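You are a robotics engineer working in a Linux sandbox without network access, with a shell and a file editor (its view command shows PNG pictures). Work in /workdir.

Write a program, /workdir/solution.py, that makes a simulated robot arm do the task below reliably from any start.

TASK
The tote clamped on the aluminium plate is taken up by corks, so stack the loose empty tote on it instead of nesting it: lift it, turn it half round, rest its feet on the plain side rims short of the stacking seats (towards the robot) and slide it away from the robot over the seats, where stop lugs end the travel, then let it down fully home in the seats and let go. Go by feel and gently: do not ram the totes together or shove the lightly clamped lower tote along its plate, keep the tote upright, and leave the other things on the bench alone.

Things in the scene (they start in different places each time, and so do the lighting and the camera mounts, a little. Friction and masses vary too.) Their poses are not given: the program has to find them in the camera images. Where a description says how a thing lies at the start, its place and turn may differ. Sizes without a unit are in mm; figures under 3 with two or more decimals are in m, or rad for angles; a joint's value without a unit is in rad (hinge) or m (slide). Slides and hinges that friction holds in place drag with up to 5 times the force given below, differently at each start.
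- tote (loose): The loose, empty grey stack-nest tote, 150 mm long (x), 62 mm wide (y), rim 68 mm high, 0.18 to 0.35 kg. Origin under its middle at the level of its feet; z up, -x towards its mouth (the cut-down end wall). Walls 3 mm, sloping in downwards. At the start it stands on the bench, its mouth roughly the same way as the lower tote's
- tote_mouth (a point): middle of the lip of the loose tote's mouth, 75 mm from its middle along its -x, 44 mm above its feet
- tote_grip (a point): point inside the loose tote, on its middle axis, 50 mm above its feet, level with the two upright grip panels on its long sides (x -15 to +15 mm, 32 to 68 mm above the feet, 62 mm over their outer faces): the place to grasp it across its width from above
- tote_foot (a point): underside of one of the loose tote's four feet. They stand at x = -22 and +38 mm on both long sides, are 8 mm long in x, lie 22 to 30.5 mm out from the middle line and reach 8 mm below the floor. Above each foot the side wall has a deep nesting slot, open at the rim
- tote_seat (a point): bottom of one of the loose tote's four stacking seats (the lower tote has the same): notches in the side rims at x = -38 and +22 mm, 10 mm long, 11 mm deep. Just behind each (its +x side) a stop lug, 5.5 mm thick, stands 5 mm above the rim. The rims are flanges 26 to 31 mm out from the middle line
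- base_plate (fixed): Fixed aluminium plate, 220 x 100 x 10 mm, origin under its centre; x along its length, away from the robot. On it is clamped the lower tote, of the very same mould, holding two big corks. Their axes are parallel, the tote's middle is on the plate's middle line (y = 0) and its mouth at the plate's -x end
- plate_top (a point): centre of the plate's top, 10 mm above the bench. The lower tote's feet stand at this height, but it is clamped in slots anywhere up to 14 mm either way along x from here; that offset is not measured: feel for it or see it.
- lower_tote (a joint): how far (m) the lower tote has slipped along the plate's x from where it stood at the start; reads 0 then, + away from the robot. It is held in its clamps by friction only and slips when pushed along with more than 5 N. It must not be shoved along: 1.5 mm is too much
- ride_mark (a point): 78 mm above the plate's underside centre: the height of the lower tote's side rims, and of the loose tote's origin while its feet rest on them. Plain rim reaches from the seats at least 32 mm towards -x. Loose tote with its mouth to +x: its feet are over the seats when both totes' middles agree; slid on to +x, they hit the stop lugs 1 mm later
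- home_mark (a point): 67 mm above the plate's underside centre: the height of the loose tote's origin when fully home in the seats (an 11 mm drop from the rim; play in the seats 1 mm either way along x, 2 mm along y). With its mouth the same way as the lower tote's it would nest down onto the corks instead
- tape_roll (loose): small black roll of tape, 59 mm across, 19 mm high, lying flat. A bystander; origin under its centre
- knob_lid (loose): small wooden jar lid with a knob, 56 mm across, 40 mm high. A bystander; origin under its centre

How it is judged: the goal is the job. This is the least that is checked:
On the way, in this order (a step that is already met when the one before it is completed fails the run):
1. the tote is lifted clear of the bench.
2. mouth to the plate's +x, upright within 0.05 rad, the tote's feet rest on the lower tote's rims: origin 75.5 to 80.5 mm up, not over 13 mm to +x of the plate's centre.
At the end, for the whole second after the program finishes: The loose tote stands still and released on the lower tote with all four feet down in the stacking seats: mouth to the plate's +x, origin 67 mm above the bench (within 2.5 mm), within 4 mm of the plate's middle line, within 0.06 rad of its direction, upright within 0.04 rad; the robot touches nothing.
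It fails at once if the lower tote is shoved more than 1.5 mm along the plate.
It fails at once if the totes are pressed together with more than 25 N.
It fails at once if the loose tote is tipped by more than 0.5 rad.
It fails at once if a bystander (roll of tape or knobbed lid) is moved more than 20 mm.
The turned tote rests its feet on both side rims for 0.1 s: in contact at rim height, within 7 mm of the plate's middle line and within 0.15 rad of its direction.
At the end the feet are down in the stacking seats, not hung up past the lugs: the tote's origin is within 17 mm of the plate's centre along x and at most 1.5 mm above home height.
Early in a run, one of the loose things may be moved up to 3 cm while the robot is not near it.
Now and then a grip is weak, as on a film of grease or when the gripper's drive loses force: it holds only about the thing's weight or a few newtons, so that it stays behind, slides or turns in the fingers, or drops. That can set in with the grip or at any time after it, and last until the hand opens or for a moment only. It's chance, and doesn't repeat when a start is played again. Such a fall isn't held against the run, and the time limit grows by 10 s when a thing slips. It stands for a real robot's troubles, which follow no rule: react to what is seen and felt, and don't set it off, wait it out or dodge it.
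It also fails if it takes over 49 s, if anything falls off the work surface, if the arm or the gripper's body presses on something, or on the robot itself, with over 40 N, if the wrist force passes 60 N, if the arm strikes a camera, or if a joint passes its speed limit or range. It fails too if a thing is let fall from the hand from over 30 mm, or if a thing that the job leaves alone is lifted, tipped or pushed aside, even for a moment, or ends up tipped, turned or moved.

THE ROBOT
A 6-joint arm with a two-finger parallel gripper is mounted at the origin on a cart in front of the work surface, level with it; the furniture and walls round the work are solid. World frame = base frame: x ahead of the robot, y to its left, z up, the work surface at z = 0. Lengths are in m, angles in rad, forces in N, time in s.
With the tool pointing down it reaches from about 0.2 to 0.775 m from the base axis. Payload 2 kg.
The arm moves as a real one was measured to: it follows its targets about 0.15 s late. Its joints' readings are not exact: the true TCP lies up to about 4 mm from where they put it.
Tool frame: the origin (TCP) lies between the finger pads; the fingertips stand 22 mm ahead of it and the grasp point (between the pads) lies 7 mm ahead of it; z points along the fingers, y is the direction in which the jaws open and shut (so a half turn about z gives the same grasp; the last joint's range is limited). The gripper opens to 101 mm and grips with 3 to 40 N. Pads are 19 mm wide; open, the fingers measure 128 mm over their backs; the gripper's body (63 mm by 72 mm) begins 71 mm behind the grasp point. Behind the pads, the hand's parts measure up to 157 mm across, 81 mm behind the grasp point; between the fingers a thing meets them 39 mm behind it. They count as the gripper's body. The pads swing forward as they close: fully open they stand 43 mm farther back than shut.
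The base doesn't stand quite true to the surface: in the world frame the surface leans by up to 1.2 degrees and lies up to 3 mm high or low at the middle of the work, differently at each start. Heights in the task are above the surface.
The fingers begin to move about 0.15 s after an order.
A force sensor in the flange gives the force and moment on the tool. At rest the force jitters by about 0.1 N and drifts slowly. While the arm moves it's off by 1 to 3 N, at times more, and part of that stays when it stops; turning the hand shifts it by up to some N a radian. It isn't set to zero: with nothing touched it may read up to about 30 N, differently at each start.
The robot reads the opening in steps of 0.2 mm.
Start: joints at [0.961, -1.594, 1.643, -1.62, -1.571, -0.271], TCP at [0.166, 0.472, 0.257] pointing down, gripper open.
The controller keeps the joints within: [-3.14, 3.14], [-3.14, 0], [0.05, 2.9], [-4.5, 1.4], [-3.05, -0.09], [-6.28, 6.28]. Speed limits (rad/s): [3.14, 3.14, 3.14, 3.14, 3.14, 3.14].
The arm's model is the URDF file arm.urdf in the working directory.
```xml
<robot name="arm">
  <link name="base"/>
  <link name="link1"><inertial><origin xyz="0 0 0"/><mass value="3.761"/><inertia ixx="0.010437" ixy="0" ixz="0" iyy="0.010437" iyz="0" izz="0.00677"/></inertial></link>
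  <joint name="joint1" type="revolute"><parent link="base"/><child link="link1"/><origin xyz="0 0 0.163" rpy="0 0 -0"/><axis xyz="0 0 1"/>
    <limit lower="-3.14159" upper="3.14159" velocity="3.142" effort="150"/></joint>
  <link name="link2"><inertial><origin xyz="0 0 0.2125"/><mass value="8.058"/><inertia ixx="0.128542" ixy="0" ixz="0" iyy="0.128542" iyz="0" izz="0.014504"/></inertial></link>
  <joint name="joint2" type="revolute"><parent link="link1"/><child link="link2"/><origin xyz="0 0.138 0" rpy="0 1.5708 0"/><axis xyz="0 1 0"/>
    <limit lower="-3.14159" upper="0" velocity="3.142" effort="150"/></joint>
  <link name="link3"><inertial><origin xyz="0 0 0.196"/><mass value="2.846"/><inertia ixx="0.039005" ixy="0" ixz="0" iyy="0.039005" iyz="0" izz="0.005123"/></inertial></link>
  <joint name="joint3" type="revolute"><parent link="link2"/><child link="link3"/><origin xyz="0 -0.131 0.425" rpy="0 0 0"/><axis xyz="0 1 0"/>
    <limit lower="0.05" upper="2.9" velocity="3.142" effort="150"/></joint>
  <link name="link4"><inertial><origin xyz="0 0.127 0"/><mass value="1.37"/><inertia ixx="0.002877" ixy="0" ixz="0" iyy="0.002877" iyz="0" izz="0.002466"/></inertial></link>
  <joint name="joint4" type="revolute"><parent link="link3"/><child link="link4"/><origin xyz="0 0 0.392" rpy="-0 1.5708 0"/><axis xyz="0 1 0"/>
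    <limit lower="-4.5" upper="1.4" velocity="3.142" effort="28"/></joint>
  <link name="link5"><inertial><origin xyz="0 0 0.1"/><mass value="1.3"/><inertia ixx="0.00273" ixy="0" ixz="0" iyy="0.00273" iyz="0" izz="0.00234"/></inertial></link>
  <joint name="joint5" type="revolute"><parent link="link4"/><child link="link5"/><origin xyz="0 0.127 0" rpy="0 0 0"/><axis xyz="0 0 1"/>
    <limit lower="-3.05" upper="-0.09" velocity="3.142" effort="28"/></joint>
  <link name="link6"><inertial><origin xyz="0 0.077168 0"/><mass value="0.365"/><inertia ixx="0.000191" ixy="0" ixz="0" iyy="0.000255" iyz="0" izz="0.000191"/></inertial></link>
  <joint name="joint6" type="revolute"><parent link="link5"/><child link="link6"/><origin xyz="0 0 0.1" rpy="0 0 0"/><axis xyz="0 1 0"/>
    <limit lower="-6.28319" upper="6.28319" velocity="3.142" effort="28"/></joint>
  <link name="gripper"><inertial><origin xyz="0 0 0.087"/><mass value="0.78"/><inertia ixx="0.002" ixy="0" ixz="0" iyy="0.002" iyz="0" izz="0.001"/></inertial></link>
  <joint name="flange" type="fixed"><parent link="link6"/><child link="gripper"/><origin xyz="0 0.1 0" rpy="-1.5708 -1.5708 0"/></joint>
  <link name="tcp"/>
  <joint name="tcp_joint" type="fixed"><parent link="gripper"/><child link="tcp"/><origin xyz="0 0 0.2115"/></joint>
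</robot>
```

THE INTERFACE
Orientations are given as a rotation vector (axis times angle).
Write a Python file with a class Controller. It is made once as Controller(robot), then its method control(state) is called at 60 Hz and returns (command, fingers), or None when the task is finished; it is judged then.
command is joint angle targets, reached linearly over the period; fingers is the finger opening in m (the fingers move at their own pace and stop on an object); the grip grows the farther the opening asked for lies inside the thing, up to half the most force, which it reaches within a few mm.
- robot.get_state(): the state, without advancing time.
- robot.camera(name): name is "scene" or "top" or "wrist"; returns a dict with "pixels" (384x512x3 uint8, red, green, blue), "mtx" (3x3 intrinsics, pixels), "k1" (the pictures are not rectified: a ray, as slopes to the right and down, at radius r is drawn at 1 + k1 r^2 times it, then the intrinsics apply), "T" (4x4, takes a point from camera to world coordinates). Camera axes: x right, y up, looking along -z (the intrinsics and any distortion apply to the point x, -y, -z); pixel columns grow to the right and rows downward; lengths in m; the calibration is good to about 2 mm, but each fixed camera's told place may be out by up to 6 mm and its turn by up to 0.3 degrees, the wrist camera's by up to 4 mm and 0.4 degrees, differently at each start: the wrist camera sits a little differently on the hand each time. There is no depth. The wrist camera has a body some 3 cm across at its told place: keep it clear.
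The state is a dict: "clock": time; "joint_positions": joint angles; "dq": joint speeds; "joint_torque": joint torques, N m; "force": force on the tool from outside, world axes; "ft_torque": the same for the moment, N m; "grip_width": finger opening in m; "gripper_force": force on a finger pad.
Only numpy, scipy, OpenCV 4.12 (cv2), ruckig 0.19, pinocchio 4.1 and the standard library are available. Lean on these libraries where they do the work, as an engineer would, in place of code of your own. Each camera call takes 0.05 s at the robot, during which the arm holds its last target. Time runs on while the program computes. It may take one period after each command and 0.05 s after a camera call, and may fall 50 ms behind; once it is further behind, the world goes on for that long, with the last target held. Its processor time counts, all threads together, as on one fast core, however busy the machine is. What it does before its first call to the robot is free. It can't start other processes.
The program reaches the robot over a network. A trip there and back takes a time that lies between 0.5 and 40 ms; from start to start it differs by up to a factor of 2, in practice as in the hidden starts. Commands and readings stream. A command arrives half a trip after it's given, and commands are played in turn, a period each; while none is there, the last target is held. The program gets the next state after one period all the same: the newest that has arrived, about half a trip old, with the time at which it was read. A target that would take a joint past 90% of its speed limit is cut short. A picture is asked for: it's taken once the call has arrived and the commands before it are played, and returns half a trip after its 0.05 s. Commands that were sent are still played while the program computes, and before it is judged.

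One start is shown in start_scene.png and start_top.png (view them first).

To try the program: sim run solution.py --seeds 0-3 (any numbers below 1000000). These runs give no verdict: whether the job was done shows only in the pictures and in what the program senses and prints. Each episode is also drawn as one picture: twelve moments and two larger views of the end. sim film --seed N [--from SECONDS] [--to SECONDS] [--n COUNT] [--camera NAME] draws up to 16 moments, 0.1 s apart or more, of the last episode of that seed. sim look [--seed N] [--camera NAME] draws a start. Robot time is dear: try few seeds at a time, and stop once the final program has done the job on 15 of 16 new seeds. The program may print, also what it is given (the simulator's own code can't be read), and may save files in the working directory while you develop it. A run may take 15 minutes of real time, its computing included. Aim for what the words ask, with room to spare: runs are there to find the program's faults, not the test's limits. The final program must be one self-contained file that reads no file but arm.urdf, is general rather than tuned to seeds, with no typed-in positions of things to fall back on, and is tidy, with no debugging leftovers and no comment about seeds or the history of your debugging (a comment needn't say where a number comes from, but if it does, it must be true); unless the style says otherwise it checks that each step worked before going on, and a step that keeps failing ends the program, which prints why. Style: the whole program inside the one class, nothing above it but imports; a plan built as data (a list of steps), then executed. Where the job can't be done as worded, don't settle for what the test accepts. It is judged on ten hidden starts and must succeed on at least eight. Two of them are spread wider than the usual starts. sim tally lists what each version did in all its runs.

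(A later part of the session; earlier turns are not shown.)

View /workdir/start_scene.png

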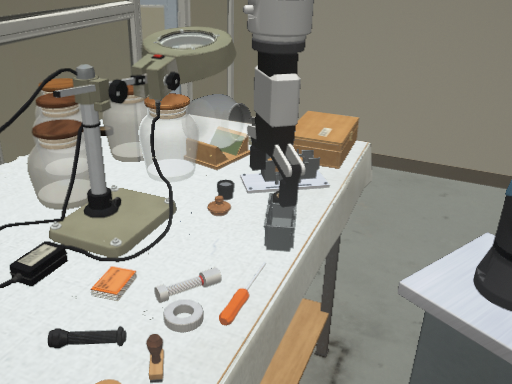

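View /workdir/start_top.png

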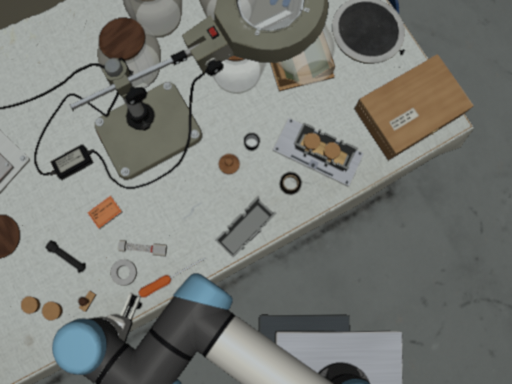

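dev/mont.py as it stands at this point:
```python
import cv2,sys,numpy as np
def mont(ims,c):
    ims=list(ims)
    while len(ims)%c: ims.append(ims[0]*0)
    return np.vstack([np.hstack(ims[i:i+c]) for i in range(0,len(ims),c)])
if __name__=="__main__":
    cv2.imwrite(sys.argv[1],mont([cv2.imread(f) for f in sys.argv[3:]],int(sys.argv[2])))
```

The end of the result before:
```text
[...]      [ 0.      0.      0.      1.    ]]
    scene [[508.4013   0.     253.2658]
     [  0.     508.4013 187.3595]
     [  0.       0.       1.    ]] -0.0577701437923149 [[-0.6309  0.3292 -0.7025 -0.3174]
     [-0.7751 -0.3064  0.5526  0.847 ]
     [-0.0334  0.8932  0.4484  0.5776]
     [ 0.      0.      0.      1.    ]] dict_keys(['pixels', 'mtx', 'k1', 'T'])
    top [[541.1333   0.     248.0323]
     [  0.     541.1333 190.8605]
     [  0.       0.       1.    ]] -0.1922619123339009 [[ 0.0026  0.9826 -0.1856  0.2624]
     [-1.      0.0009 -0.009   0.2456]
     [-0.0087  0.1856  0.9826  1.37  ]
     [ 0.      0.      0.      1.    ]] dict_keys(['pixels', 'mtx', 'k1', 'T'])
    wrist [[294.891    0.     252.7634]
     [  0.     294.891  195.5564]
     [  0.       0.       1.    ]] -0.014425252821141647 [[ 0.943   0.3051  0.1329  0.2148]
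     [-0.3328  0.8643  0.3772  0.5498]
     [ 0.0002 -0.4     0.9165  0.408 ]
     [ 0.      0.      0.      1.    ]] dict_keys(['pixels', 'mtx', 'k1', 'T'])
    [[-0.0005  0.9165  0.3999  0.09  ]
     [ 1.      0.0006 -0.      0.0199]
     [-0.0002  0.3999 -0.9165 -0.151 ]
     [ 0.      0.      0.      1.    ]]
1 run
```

```bash
cd /workdir; cat > dev/u.py <<E
import numpy as np,cv2,pickle
np.set_printoptions(precision=4,suppress=True,linewidth=150)
def ray(c,uv):
    p=cv2.undistortPoints(np.array([[uv]],float),c['mtx'],np.array([c['k1'],0,0,0]))[0,0]
    d=c['T'][:3,:3]@np.array([p[0],-p[1],-1]);return c['T'][:3,3],d/np.linalg.norm(d)
def onz(c,uv,z):
    o,d=ray(c,uv);return o+d*(z-o[2])/d[2]
def tri(*l):
    A=0;b=0
    for c,uv in l:
        o,d=ray(c,uv);M=np.eye(3)-np.outer(d,d);A=A+M;b=b+M@o
    return np.linalg.solve(A,b)
def proj(c,P,T=None):
    T=c['T'] if T is None else T
    p=(np.asarray(P)-T[:3,3])@T[:3,:3];xy=np.stack([p[...,0],-p[...,1]],-1)/-p[...,2:]
    xy=xy*(1+c['k1']*(xy**2).sum(-1,keepdims=True));return xy*c['mtx'][0,0]+c['mtx'][:2,2]
E
cd dev; python3 -c "
from u import *
o=pickle.load(open('c0.pkl','rb'))
cv2.imwrite('m.png',cv2.resize(np.hstack([o['scene']['pixels'],o['top']['pixels']])[...,::-1],None,fx=2,fy=2,interpolation=cv2.INTER_CUBIC))"
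```

View /workdir/dev/m.png

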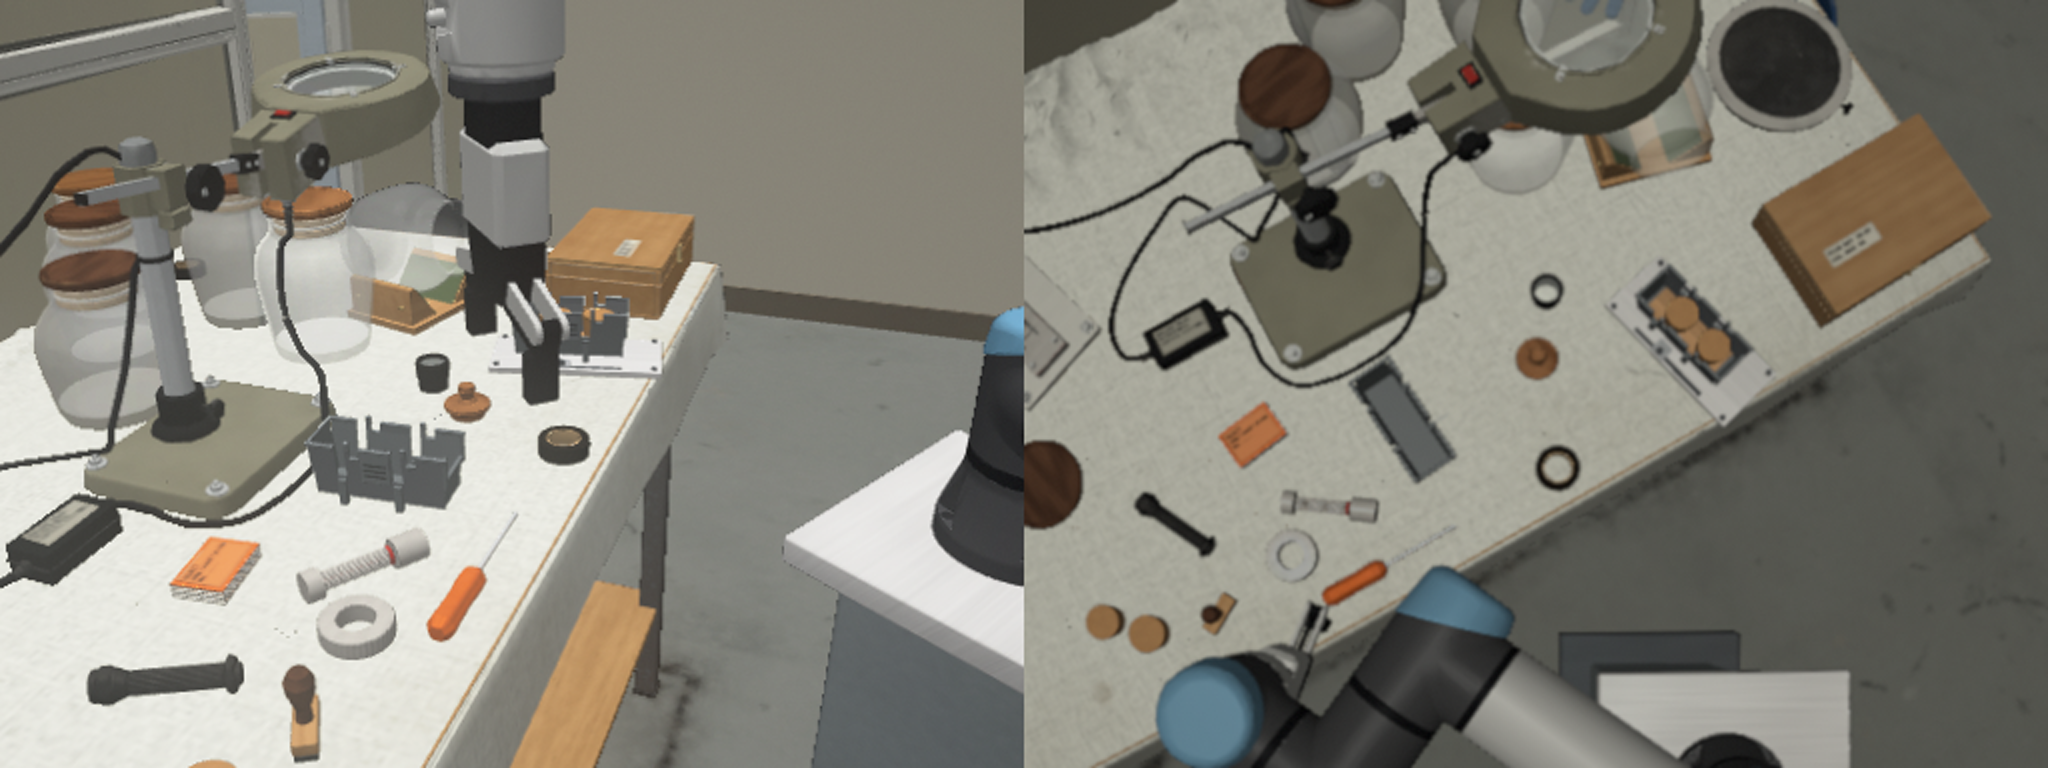

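```bash
cd /workdir/dev; python3 -c "
from u import *
o=pickle.load(open('c0.pkl','rb'));S=o['scene'];T=o['top']
s=lambda x,y:(S,(x/2,y/2));t=lambda x,y:(T,((x-1024)/2,y/2))
print('switch',tri(s(283,113),t(1468,75)));print('lens',tri(s(342,76),t(1585,12)));print('knob',tri(s(316,160),t(1472,146)))
print('ring near',onz(*t(1590,130),.33),onz(*t(1660,105),.33))
print('base',onz(*t(1290,365),0),onz(*t(1445,285),0))
print('cable',onz(*t(1310,385),0),onz(*t(1400,345),0),tri(s(288,205),t(1450,155)), tri(s(325,385),t(1420,290)),tri(s(283,290),t(1425,220)))
print('tote',onz(*t(1372,365),.068),onz(*t(1436,468),.068))
print('lower',onz(*t(1652,280),.078),onz(*t(1730,370),.078))
print('box',onz(*t(1765,208),.08),onz(*t(1835,310),.08))
"
```

```text
switch [0.7833 0.3062 0.331 ]
lens [0.8491 0.184  0.3481]
knob [0.7216 0.3032 0.2854]
ring near [0.724  0.1835 0.33  ] [0.7531 0.1098 0.33  ]
base [0.5431 0.5588 0.    ] [0.6505 0.3573 0.    ]
cable [0.5166 0.5312 0.    ] [0.5697 0.4146 0.    ] [0.735  0.3343 0.235 ] [0.6235 0.3783 0.0581] [0.6893 0.3725 0.152 ]
tote [0.5292 0.4404 0.068 ] [0.402 0.359 0.068]
lower [0.6351 0.0941 0.078 ] [0.5213 0.0005 0.078 ]
box [ 0.7306 -0.0526  0.08  ] [ 0.5975 -0.1352  0.08  ]
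```

```bash
cd /workdir; cat > dev/p1.py <<'E'
import numpy as np,pickle,time,pinocchio as pin
from scipy.spatial.transform import Rotation as Rot
class Controller:
    def __init__(s,r):
        s.m=pin.buildModelFromUrdf('arm.urdf');s.d=s.m.createData();s.f=s.m.getFrameId('tcp');s.r=r
        s.st=r.get_state();s.q=np.array(s.st['joint_positions']);s.g=.101
        T=s.fk(s.q);s.p=np.r_[T[:3,3],np.arctan2(T[1,0],T[0,0])];s.log=[];s.ims=[];s.gen=s.run()
    def fk(s,q):
        pin.framesForwardKinematics(s.m,s.d,np.array(q));return s.d.oMf[s.f].homogeneous.copy()
    def ik(s,p):
        T=pin.SE3(Rot.from_euler('xz',[np.pi,p[3]]).as_matrix(),p[:3])
        for _ in range(4):
            e=pin.log6(pin.SE3(s.fk(s.q)).actInv(T)).vector
            s.q=s.q+np.linalg.solve(pin.computeFrameJacobian(s.m,s.d,s.q,s.f),e)
    def go(s,p,v=.25):
        p=np.array(p);a=s.p.copy();n=int(60*max(.6,np.linalg.norm(p[:3]-a[:3])/v,abs(p[3]-a[3])/1.1))
        for i in range(1,n+1):
            t=i/n;s.p=a+(p-a)*t**3*(10-15*t+6*t*t);s.ik(s.p);yield
    def wait(s,t):
        for _ in range(int(t*60)):yield
    def snap(s,tag):
        yield from s.wait(.5)
        c=s.r.camera('wrist');c['tcp']=s.fk(s.r.get_state()['joint_positions']);c['tag']=tag;c['cmd']=s.p.copy();s.ims.append(c)
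    def run(s):
        A=np.array([.4656,.3997]);a=np.radians(32.6);B=np.array([.578,.047]);b=np.radians(39.4)
        def V(C,y,back,z): return [*(C+back*np.array([np.cos(y),np.sin(y)])),z,y]
        for y,bk,z in[(b+np.pi/2,0,.13),(b+np.pi/2,.05,.11),(b+2.3,0,.13),(b+np.pi,0,.13),(b+np.pi,-.04,.14),(b+4,0,.13)]:
            if not s.ims: yield from s.go(V(B,y,bk,.2))
            yield from s.go(V(B,y,bk,z));yield from s.snap('low')
        for y,bk,z in[(a+2.3,0,.13),(a+np.pi/2,.05,.10),(a+np.pi/2,0,.12),(a+.7,0,.12),(a-.7,0,.12),(a,-.04,.14),(a,0,.12)]:
            yield from s.go(V(A,y,bk,z));yield from s.snap('loose')
        yield from s.go(V(A,a,0,.05),.08);yield from s.snap('loose')
        s.g=.05;yield from s.wait(1);yield from s.snap('held')
        yield from s.go(V(A,a,0,.15),.08);yield from s.snap('held')
        yield from s.go(V(A,a,0.02,.15),.015);yield from s.wait(.5)
        yield from s.go(V(A,a,0,.051),.08);s.g=.101;yield from s.wait(1)
        pickle.dump((s.ims,s.log),open('dev/d1.pkl','wb'))
    def control(s,st):
        s.st=st;s.log.append((st,s.p.copy(),s.fk(st['joint_positions'])))
        try: next(s.gen)
        except StopIteration: return None
        return s.q,s.g
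E
sim run dev/p1.py --seeds 0; cd dev; python3 -c "
from u import *;from mont import mont
ims,log=pickle.load(open('d1.pkl','rb'))
cv2.imwrite('m.png',mont([c['pixels'][...,::-1] for c in ims],4))
for c in ims: print(c['cmd'][:3]-c['tcp'][:3,3],(np.linalg.inv(c['tcp'])@c['T'])[:3,3])"
```

View /workdir/dev/m.png

```text
seed 0: ran (30.28 s)
  peaks (forces smoothed over 0.04 s; joint_speed as a share of its limit): {'wrist_N': 6.86, 'joint_speed': 0.87}
seed 0 drawn, picture: /workdir/pics/film_2_0.png
1 run
[-0.  0. -0.] [ 0.09    0.0199 -0.151 ]
[-0.  0. -0.] [ 0.09    0.0199 -0.151 ]
[ 0. -0.  0.] [ 0.09    0.0199 -0.151 ]
[0. 0. 0.] [ 0.09    0.0199 -0.151 ]
[-0. -0.  0.] [ 0.09    0.0199 -0.151 ]
[-0. -0.  0.] [ 0.09    0.0199 -0.151 ]
[-0.  0. -0.] [ 0.09    0.0199 -0.151 ]
[ 0.  0. -0.] [ 0.09    0.0199 -0.151 ]
[ 0. -0.  0.] [ 0.09    0.0199 -0.151 ]
[-0.  0. -0.] [ 0.09    0.0198 -0.151 ]
[ 0. -0.  0.] [ 0.09    0.0199 -0.151 ]
[-0. -0. -0.] [ 0.09    0.0199 -0.151 ]
[0. 0. 0.] [ 0.09    0.0199 -0.151 ]
[ 0.  0. -0.] [ 0.09    0.0199 -0.151 ]
[-0.0002 -0.0001 -0.0004] [ 0.09    0.0199 -0.151 ]
[0.0001 0.0001 0.0002] [ 0.09    0.0199 -0.151 ]
```

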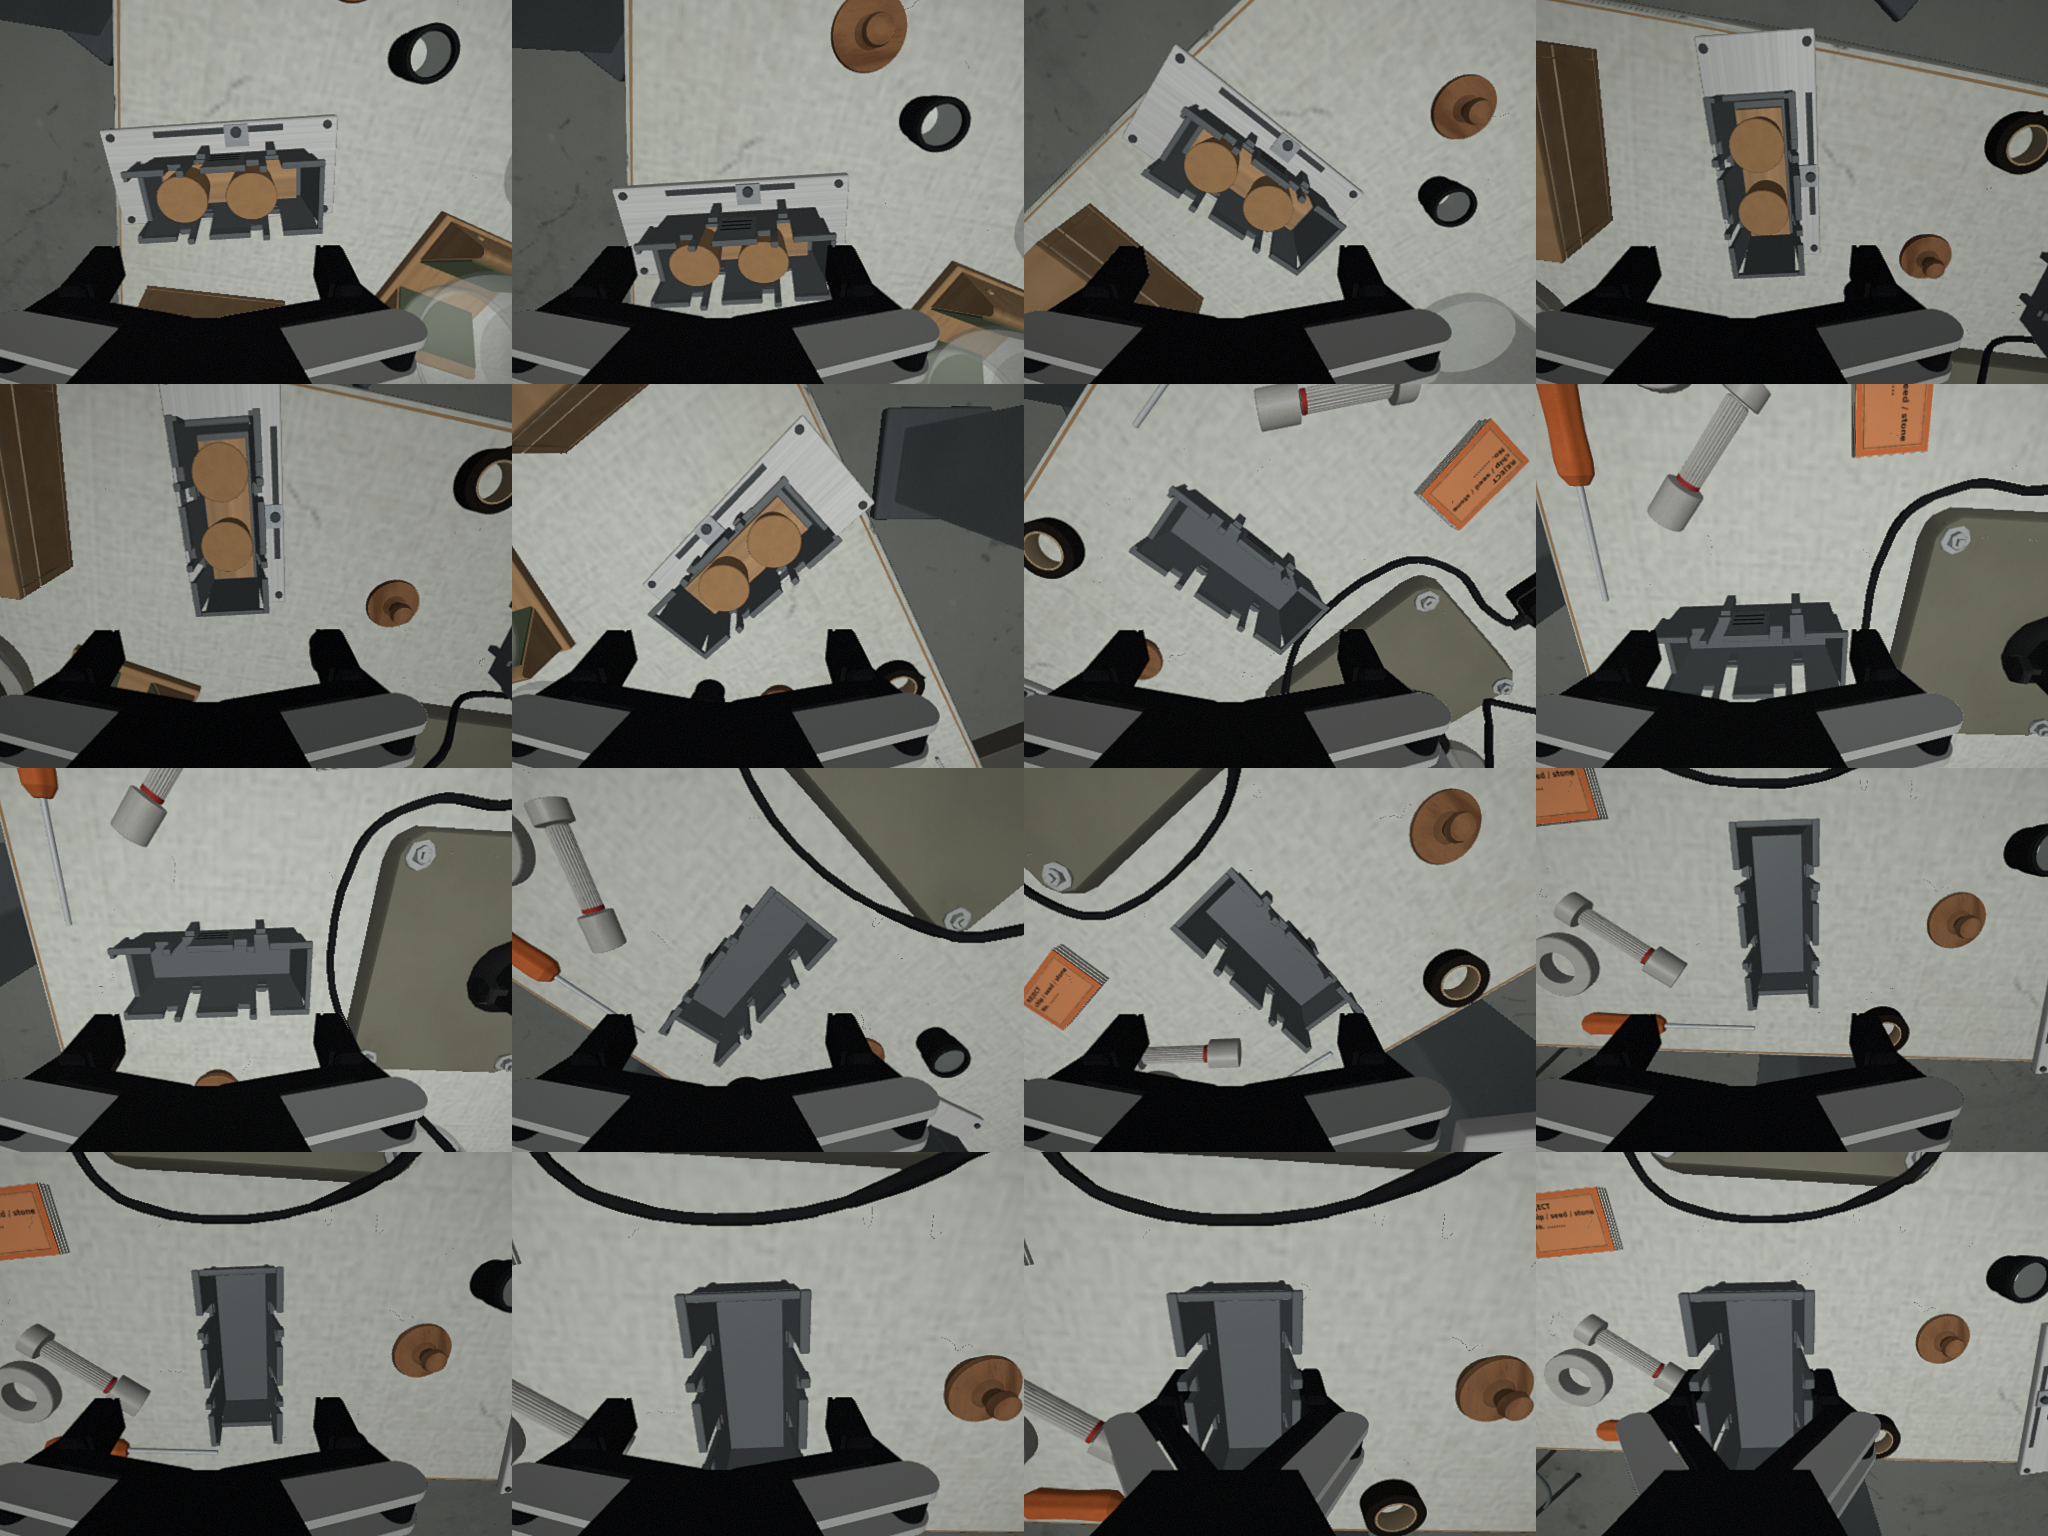

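```bash
cd /workdir/dev; python3 -c "
from u import *;from mont import mont
ims,log=pickle.load(open('d1.pkl','rb'))
def cr(i,x,y):
    a=ims[i]['pixels'][y:y+192,x:x+240,::-1];a=(255*(a/255.)**.6).astype('u1');return cv2.resize(a,None,fx=4,fy=4,interpolation=cv2.INTER_CUBIC)
cv2.imwrite('m.png',mont([cr(6,90,90),cr(7,100,170),cr(8,90,110),cr(10,130,95)],2))
cv2.imwrite('m2.png',mont([cr(9,120,110),cr(15,100,115),cr(0,100,90),cr(4,100,35)],2))
for st,p,T in log[-560::6]: print('%.2f'%st['clock'],T[:3,3],st['force'].round(2),st['ft_torque'].round(3),'%.4f %.1f'%(st['grip_width'],st['gripper_force']))"
```

View /workdir/dev/m.png

View /workdir/dev/m2.png

```text
19.32 [0.4488 0.3889 0.1303] [  6.88   4.01 -11.22] [ 0.055 -0.255 -0.063] 0.1009 0.0
19.43 [0.4573 0.3943 0.1251] [  7.52   4.83 -11.3 ] [ 0.088 -0.327 -0.079] 0.1009 0.0
19.52 [0.4626 0.3977 0.1216] [  7.66   4.39 -11.09] [ 0.107 -0.336 -0.086] 0.1009 0.0
19.62 [0.4647 0.3991 0.1204] [  7.54   4.98 -10.89] [ 0.083 -0.297 -0.079] 0.1009 0.0
19.73 [0.4653 0.3995 0.1201] [  7.1    4.65 -10.48] [ 0.07  -0.282 -0.081] 0.1009 0.0
19.82 [0.4655 0.3996 0.12  ] [  6.96   4.59 -10.6 ] [ 0.063 -0.267 -0.08 ] 0.1009 0.0
19.93 [0.4656 0.3997 0.12  ] [  7.2    4.53 -10.54] [ 0.061 -0.266 -0.079] 0.1009 0.0
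20.11 [0.4656 0.3997 0.12  ] [  7.3    4.45 -10.53] [ 0.073 -0.264 -0.079] 0.1009 0.0
20.21 [0.4656 0.3997 0.1199] [  7.02   4.69 -10.5 ] [ 0.067 -0.277 -0.082] 0.1009 0.0
20.31 [0.4657 0.3998 0.1183] [  7.04   4.76 -10.37] [ 0.058 -0.273 -0.075] 0.1009 0.0
20.41 [0.4658 0.3998 0.113 ] [  7.05   4.78 -10.25] [ 0.043 -0.281 -0.086] 0.1009 0.0
20.51 [0.4658 0.3998 0.1033] [  6.95   4.37 -10.66] [ 0.047 -0.272 -0.082] 0.1009 0.0
20.61 [0.4658 0.3998 0.0901] [  7.7    4.58 -11.  ] [ 0.056 -0.274 -0.082] 0.1009 0.0
20.71 [0.4657 0.3998 0.0761] [  7.36   4.71 -11.76] [ 0.063 -0.28  -0.076] 0.1009 0.0
20.81 [0.4656 0.3997 0.0639] [  6.31   4.13 -11.13] [ 0.048 -0.252 -0.07 ] 0.1009 0.0
20.91 [0.4655 0.3996 0.0556] [  6.94   4.36 -12.06] [ 0.043 -0.262 -0.073] 0.1009 0.0
21.01 [0.4655 0.3997 0.0517] [  6.85   4.72 -11.12] [ 0.056 -0.267 -0.08 ] 0.1009 0.0
21.11 [0.4656 0.3997 0.0504] [  7.23   4.3  -10.55] [ 0.055 -0.26  -0.081] 0.1009 0.0
21.21 [0.4656 0.3997 0.0501] [  6.98   4.45 -10.68] [ 0.068 -0.268 -0.086] 0.1009 0.0
21.31 [0.4656 0.3997 0.05  ] [  6.88   4.48 -10.82] [ 0.063 -0.261 -0.08 ] 0.1009 0.0
21.41 [0.4656 0.3997 0.05  ] [  6.79   4.88 -10.29] [ 0.065 -0.263 -0.08 ] 0.1009 0.0
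21.59 [0.4656 0.3997 0.05  ] [  7.12   4.39 -10.63] [ 0.067 -0.266 -0.074] 0.1009 0.0
21.69 [0.4656 0.3997 0.05  ] [  7.     4.68 -10.3 ] [ 0.07  -0.266 -0.078] 0.0997 0.0
21.79 [0.4656 0.3997 0.05  ] [  7.15   4.76 -10.57] [ 0.06  -0.275 -0.069] 0.0925 0.0
21.89 [0.4656 0.3997 0.05  ] [10.13 -0.55 -7.93] [-1.364 -1.142 -0.062] 0.0818 1.6
21.99 [0.4658 0.3996 0.0501] [ 7.82  3.57 -9.44] [-0.26  -0.454 -0.067] 0.0681 0.6
22.09 [0.4658 0.3998 0.0504] [ 7.07  3.95 -6.29] [-0.071 -0.184 -0.068] 0.0617 22.0
22.19 [0.4659 0.3998 0.0504] [ 7.14  4.02 -6.48] [-0.049 -0.164 -0.065] 0.0617 22.0
22.29 [0.4658 0.3998 0.0504] [ 7.03  3.72 -6.65] [-0.061 -0.169 -0.059] 0.0617 22.0
22.39 [0.4659 0.3998 0.0504] [ 7.    3.67 -6.55] [-0.06  -0.162 -0.059] 0.0617 22.0
22.49 [0.4658 0.3998 0.0504] [ 7.1   3.94 -6.61] [-0.058 -0.156 -0.068] 0.0617 22.0
22.59 [0.4658 0.3998 0.0504] [ 7.14  3.92 -6.25] [-0.067 -0.163 -0.065] 0.0617 22.0
22.69 [0.4658 0.3998 0.0504] [ 6.98  3.92 -6.53] [-0.069 -0.162 -0.07 ] 0.0617 22.0
22.79 [0.4659 0.3998 0.0504] [ 6.99  3.93 -6.58] [-0.073 -0.151 -0.064] 0.0617 22.0
22.89 [0.4658 0.3998 0.0504] [ 7.16  3.97 -6.32] [-0.057 -0.174 -0.063] 0.0617 22.0
22.99 [0.4658 0.3998 0.0504] [ 7.09  4.07 -6.53] [-0.055 -0.165 -0.06 ] 0.0617 22.0
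23.17 [0.4659 0.3998 0.0504] [ 7.11  3.94 -6.61] [-0.053 -0.172 -0.069] 0.0617 22.0
23.27 [0.4658 0.3997 0.0505] [  7.7    4.88 -11.16] [ 0.179 -0.417 -0.086] 0.0617 21.8
23.37 [0.4654 0.3996 0.0515] [  7.28   4.85 -13.34] [ 0.08  -0.275 -0.084] 0.0617 22.7
23.47 [0.4654 0.3996 0.0555] [  6.99   4.17 -13.95] [ 0.082 -0.279 -0.078] 0.0617 22.7
23.57 [0.4654 0.3996 0.0629] [  7.78   4.24 -14.26] [ 0.056 -0.292 -0.087] 0.0617 22.7
23.67 [0.4654 0.3996 0.0737] [  5.96   4.65 -14.13] [ 0.066 -0.284 -0.079] 0.0617 22.7
23.77 [0.4655 0.3997 0.087 ] [  6.89   5.12 -13.26] [ 0.065 -0.284 -0.083] 0.0617 22.7
23.87 [0.4656 0.3997 0.1015] [  6.78   4.58 -13.4 ] [ 0.074 -0.279 -0.077] 0.0617 22.7
23.97 [0.4657 0.3997 0.1158] [  7.16   4.19 -13.74] [ 0.073 -0.275 -0.073] 0.0617 22.7
24.07 [0.4657 0.3997 0.1286] [  6.71   4.87 -13.86] [ 0.062 -0.289 -0.083] 0.0617 22.7
24.17 [0.4656 0.3997 0.1385] [  7.02   4.51 -12.86] [ 0.076 -0.283 -0.077] 0.0617 22.7
24.27 [0.4656 0.3997 0.145 ] [  7.41   4.44 -12.94] [ 0.064 -0.285 -0.08 ] 0.0617 22.7
24.37 [0.4656 0.3997 0.1483] [  7.19   4.43 -12.92] [ 0.054 -0.292 -0.076] 0.0617 22.7
24.47 [0.4655 0.3997 0.1493] [  6.9    4.2  -13.15] [ 0.064 -0.273 -0.074] 0.0617 22.7
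24.57 [0.4655 0.3997 0.1496] [  7.01   4.59 -13.32] [ 0.078 -0.288 -0.088] 0.0617 22.7
24.67 [0.4655 0.3997 0.1497] [  6.83   4.59 -13.43] [ 0.076 -0.275 -0.066] 0.0617 22.7
24.77 [0.4655 0.3996 0.1497] [  6.86   4.47 -13.36] [ 0.08  -0.273 -0.068] 0.0617 22.7
24.94 [0.4655 0.3996 0.1498] [  7.02   4.58 -13.51] [ 0.074 -0.275 -0.074] 0.0617 22.7
25.04 [0.4655 0.3996 0.1498] [  6.87   4.38 -13.26] [ 0.082 -0.274 -0.084] 0.0617 22.7
25.14 [0.4656 0.3997 0.1498] [  6.86   4.34 -13.29] [ 0.066 -0.27  -0.078] 0.0617 22.7
25.24 [0.466  0.4    0.1498] [  6.84   4.18 -13.21] [ 0.057 -0.267 -0.081] 0.0617 22.7
25.34 [0.4669 0.4006 0.1498] [  6.53   4.63 -13.44] [ 0.067 -0.263 -0.077] 0.0617 22.7
25.44 [0.4683 0.4015 0.1498] [  7.     4.54 -13.46] [ 0.075 -0.268 -0.079] 0.0617 22.7
25.54 [0.4701 0.4026 0.1498] [  6.9    4.28 -13.16] [ 0.065 -0.258 -0.076] 0.0617 22.7
25.64 [0.4723 0.404  0.1498] [  6.82   4.58 -13.39] [ 0.058 -0.271 -0.082] 0.0617 22.7
25.74 [0.4746 0.4055 0.1498] [  7.     4.68 -12.76] [ 0.07  -0.277 -0.075] 0.0617 22.7
25.84 [0.4768 0.4069 0.1497] [  6.85   4.4  -13.05] [ 0.079 -0.28  -0.083] 0.0617 22.7
25.94 [0.4788 0.4081 0.1497] [  7.22   4.21 -13.25] [ 0.077 -0.298 -0.077] 0.0617 22.7
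26.04 [0.4803 0.4091 0.1497] [  7.03   4.28 -12.7 ] [ 0.091 -0.29  -0.071] 0.0617 22.7
26.14 [0.4814 0.4098 0.1497] [  7.3    4.19 -13.45] [ 0.066 -0.297 -0.081] 0.0617 22.7
26.24 [0.482  0.4102 0.1497] [  6.76   4.19 -13.21] [ 0.073 -0.285 -0.086] 0.0617 22.7
26.34 [0.4822 0.4103 0.1497] [  6.92   4.04 -13.58] [ 0.058 -0.281 -0.067] 0.0617 22.7
26.44 [0.4823 0.4104 0.1497] [  6.94   4.2  -13.38] [ 0.061 -0.269 -0.079] 0.0617 22.7
26.54 [0.4823 0.4104 0.1498] [  6.92   4.29 -13.28] [ 0.059 -0.267 -0.078] 0.0617 22.7
26.64 [0.4823 0.4104 0.1497] [  6.95   4.01 -13.54] [ 0.054 -0.282 -0.079] 0.0617 22.7
26.74 [0.4823 0.4104 0.1497] [  6.78   4.24 -13.47] [ 0.055 -0.268 -0.078] 0.0617 22.7
26.84 [0.4823 0.4104 0.1497] [  6.71   4.1  -13.25] [ 0.056 -0.273 -0.073] 0.0617 22.7
26.94 [0.4823 0.4104 0.1493] [  6.76   4.52 -13.24] [ 0.071 -0.279 -0.072] 0.0617 22.7
27.04 [0.4819 0.4101 0.1471] [  7.03   4.25 -12.61] [ 0.066 -0.28  -0.07 ] 0.0617 22.7
27.14 [0.4812 0.4096 0.1422] [  7.41   4.25 -12.88] [ 0.087 -0.287 -0.072] 0.0617 22.7
27.24 [0.4798 0.4088 0.134 ] [  7.42   4.87 -12.76] [ 0.095 -0.307 -0.087] 0.0617 22.7
27.34 [0.4779 0.4075 0.1226] [  7.29   5.21 -12.87] [ 0.087 -0.292 -0.077] 0.0617 22.7
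27.44 [0.4756 0.4061 0.1092] [  7.01   4.41 -12.81] [ 0.075 -0.286 -0.084] 0.0617 22.7
27.54 [0.4731 0.4045 0.0949] [  7.62   4.65 -13.28] [ 0.085 -0.283 -0.078] 0.0617 22.7
27.64 [0.4707 0.403  0.0811] [  6.79   4.66 -13.21] [ 0.075 -0.277 -0.083] 0.0617 22.7
27.74 [0.4687 0.4017 0.0693] [  6.89   4.27 -13.6 ] [ 0.065 -0.267 -0.078] 0.0617 22.7
27.84 [0.4671 0.4006 0.0602] [  6.77   4.78 -13.36] [ 0.082 -0.266 -0.077] 0.0617 22.7
27.94 [0.466  0.4    0.0546] [  6.72   4.02 -13.59] [ 0.063 -0.266 -0.078] 0.0617 22.7
28.04 [0.4656 0.3997 0.0519] [  7.17   4.35 -12.98] [ 0.064 -0.274 -0.074] 0.0617 22.7
28.14 [0.4655 0.3996 0.0511] [  6.73   4.65 -12.45] [ 0.032 -0.168 -0.071] 0.0623 4.2
28.24 [0.4656 0.3997 0.051 ] [  6.96   4.39 -10.45] [ 0.038 -0.245 -0.071] 0.0740 0.0
28.34 [0.4656 0.3997 0.051 ] [  7.05   4.68 -10.67] [ 0.061 -0.269 -0.08 ] 0.0862 0.0
28.44 [0.4656 0.3997 0.051 ] [  7.17   4.5  -10.73] [ 0.053 -0.258 -0.082] 0.0955 0.0
28.54 [0.4656 0.3997 0.051 ] [  7.38   4.41 -10.78] [ 0.059 -0.273 -0.073] 0.1007 0.0
28.64 [0.4656 0.3997 0.051 ] [  6.94   4.53 -10.73] [ 0.06  -0.271 -0.083] 0.1009 0.0
28.74 [0.4656 0.3997 0.051 ] [  7.03   4.37 -10.85] [ 0.056 -0.265 -0.073] 0.1009 0.0
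28.84 [0.4656 0.3997 0.051 ] [  7.29   4.84 -10.84] [ 0.062 -0.267 -0.081] 0.1009 0.0
28.94 [0.4656 0.3997 0.051 ] [  7.32   4.6  -10.7 ] [ 0.057 -0.281 -0.076] 0.1009 0.0
```

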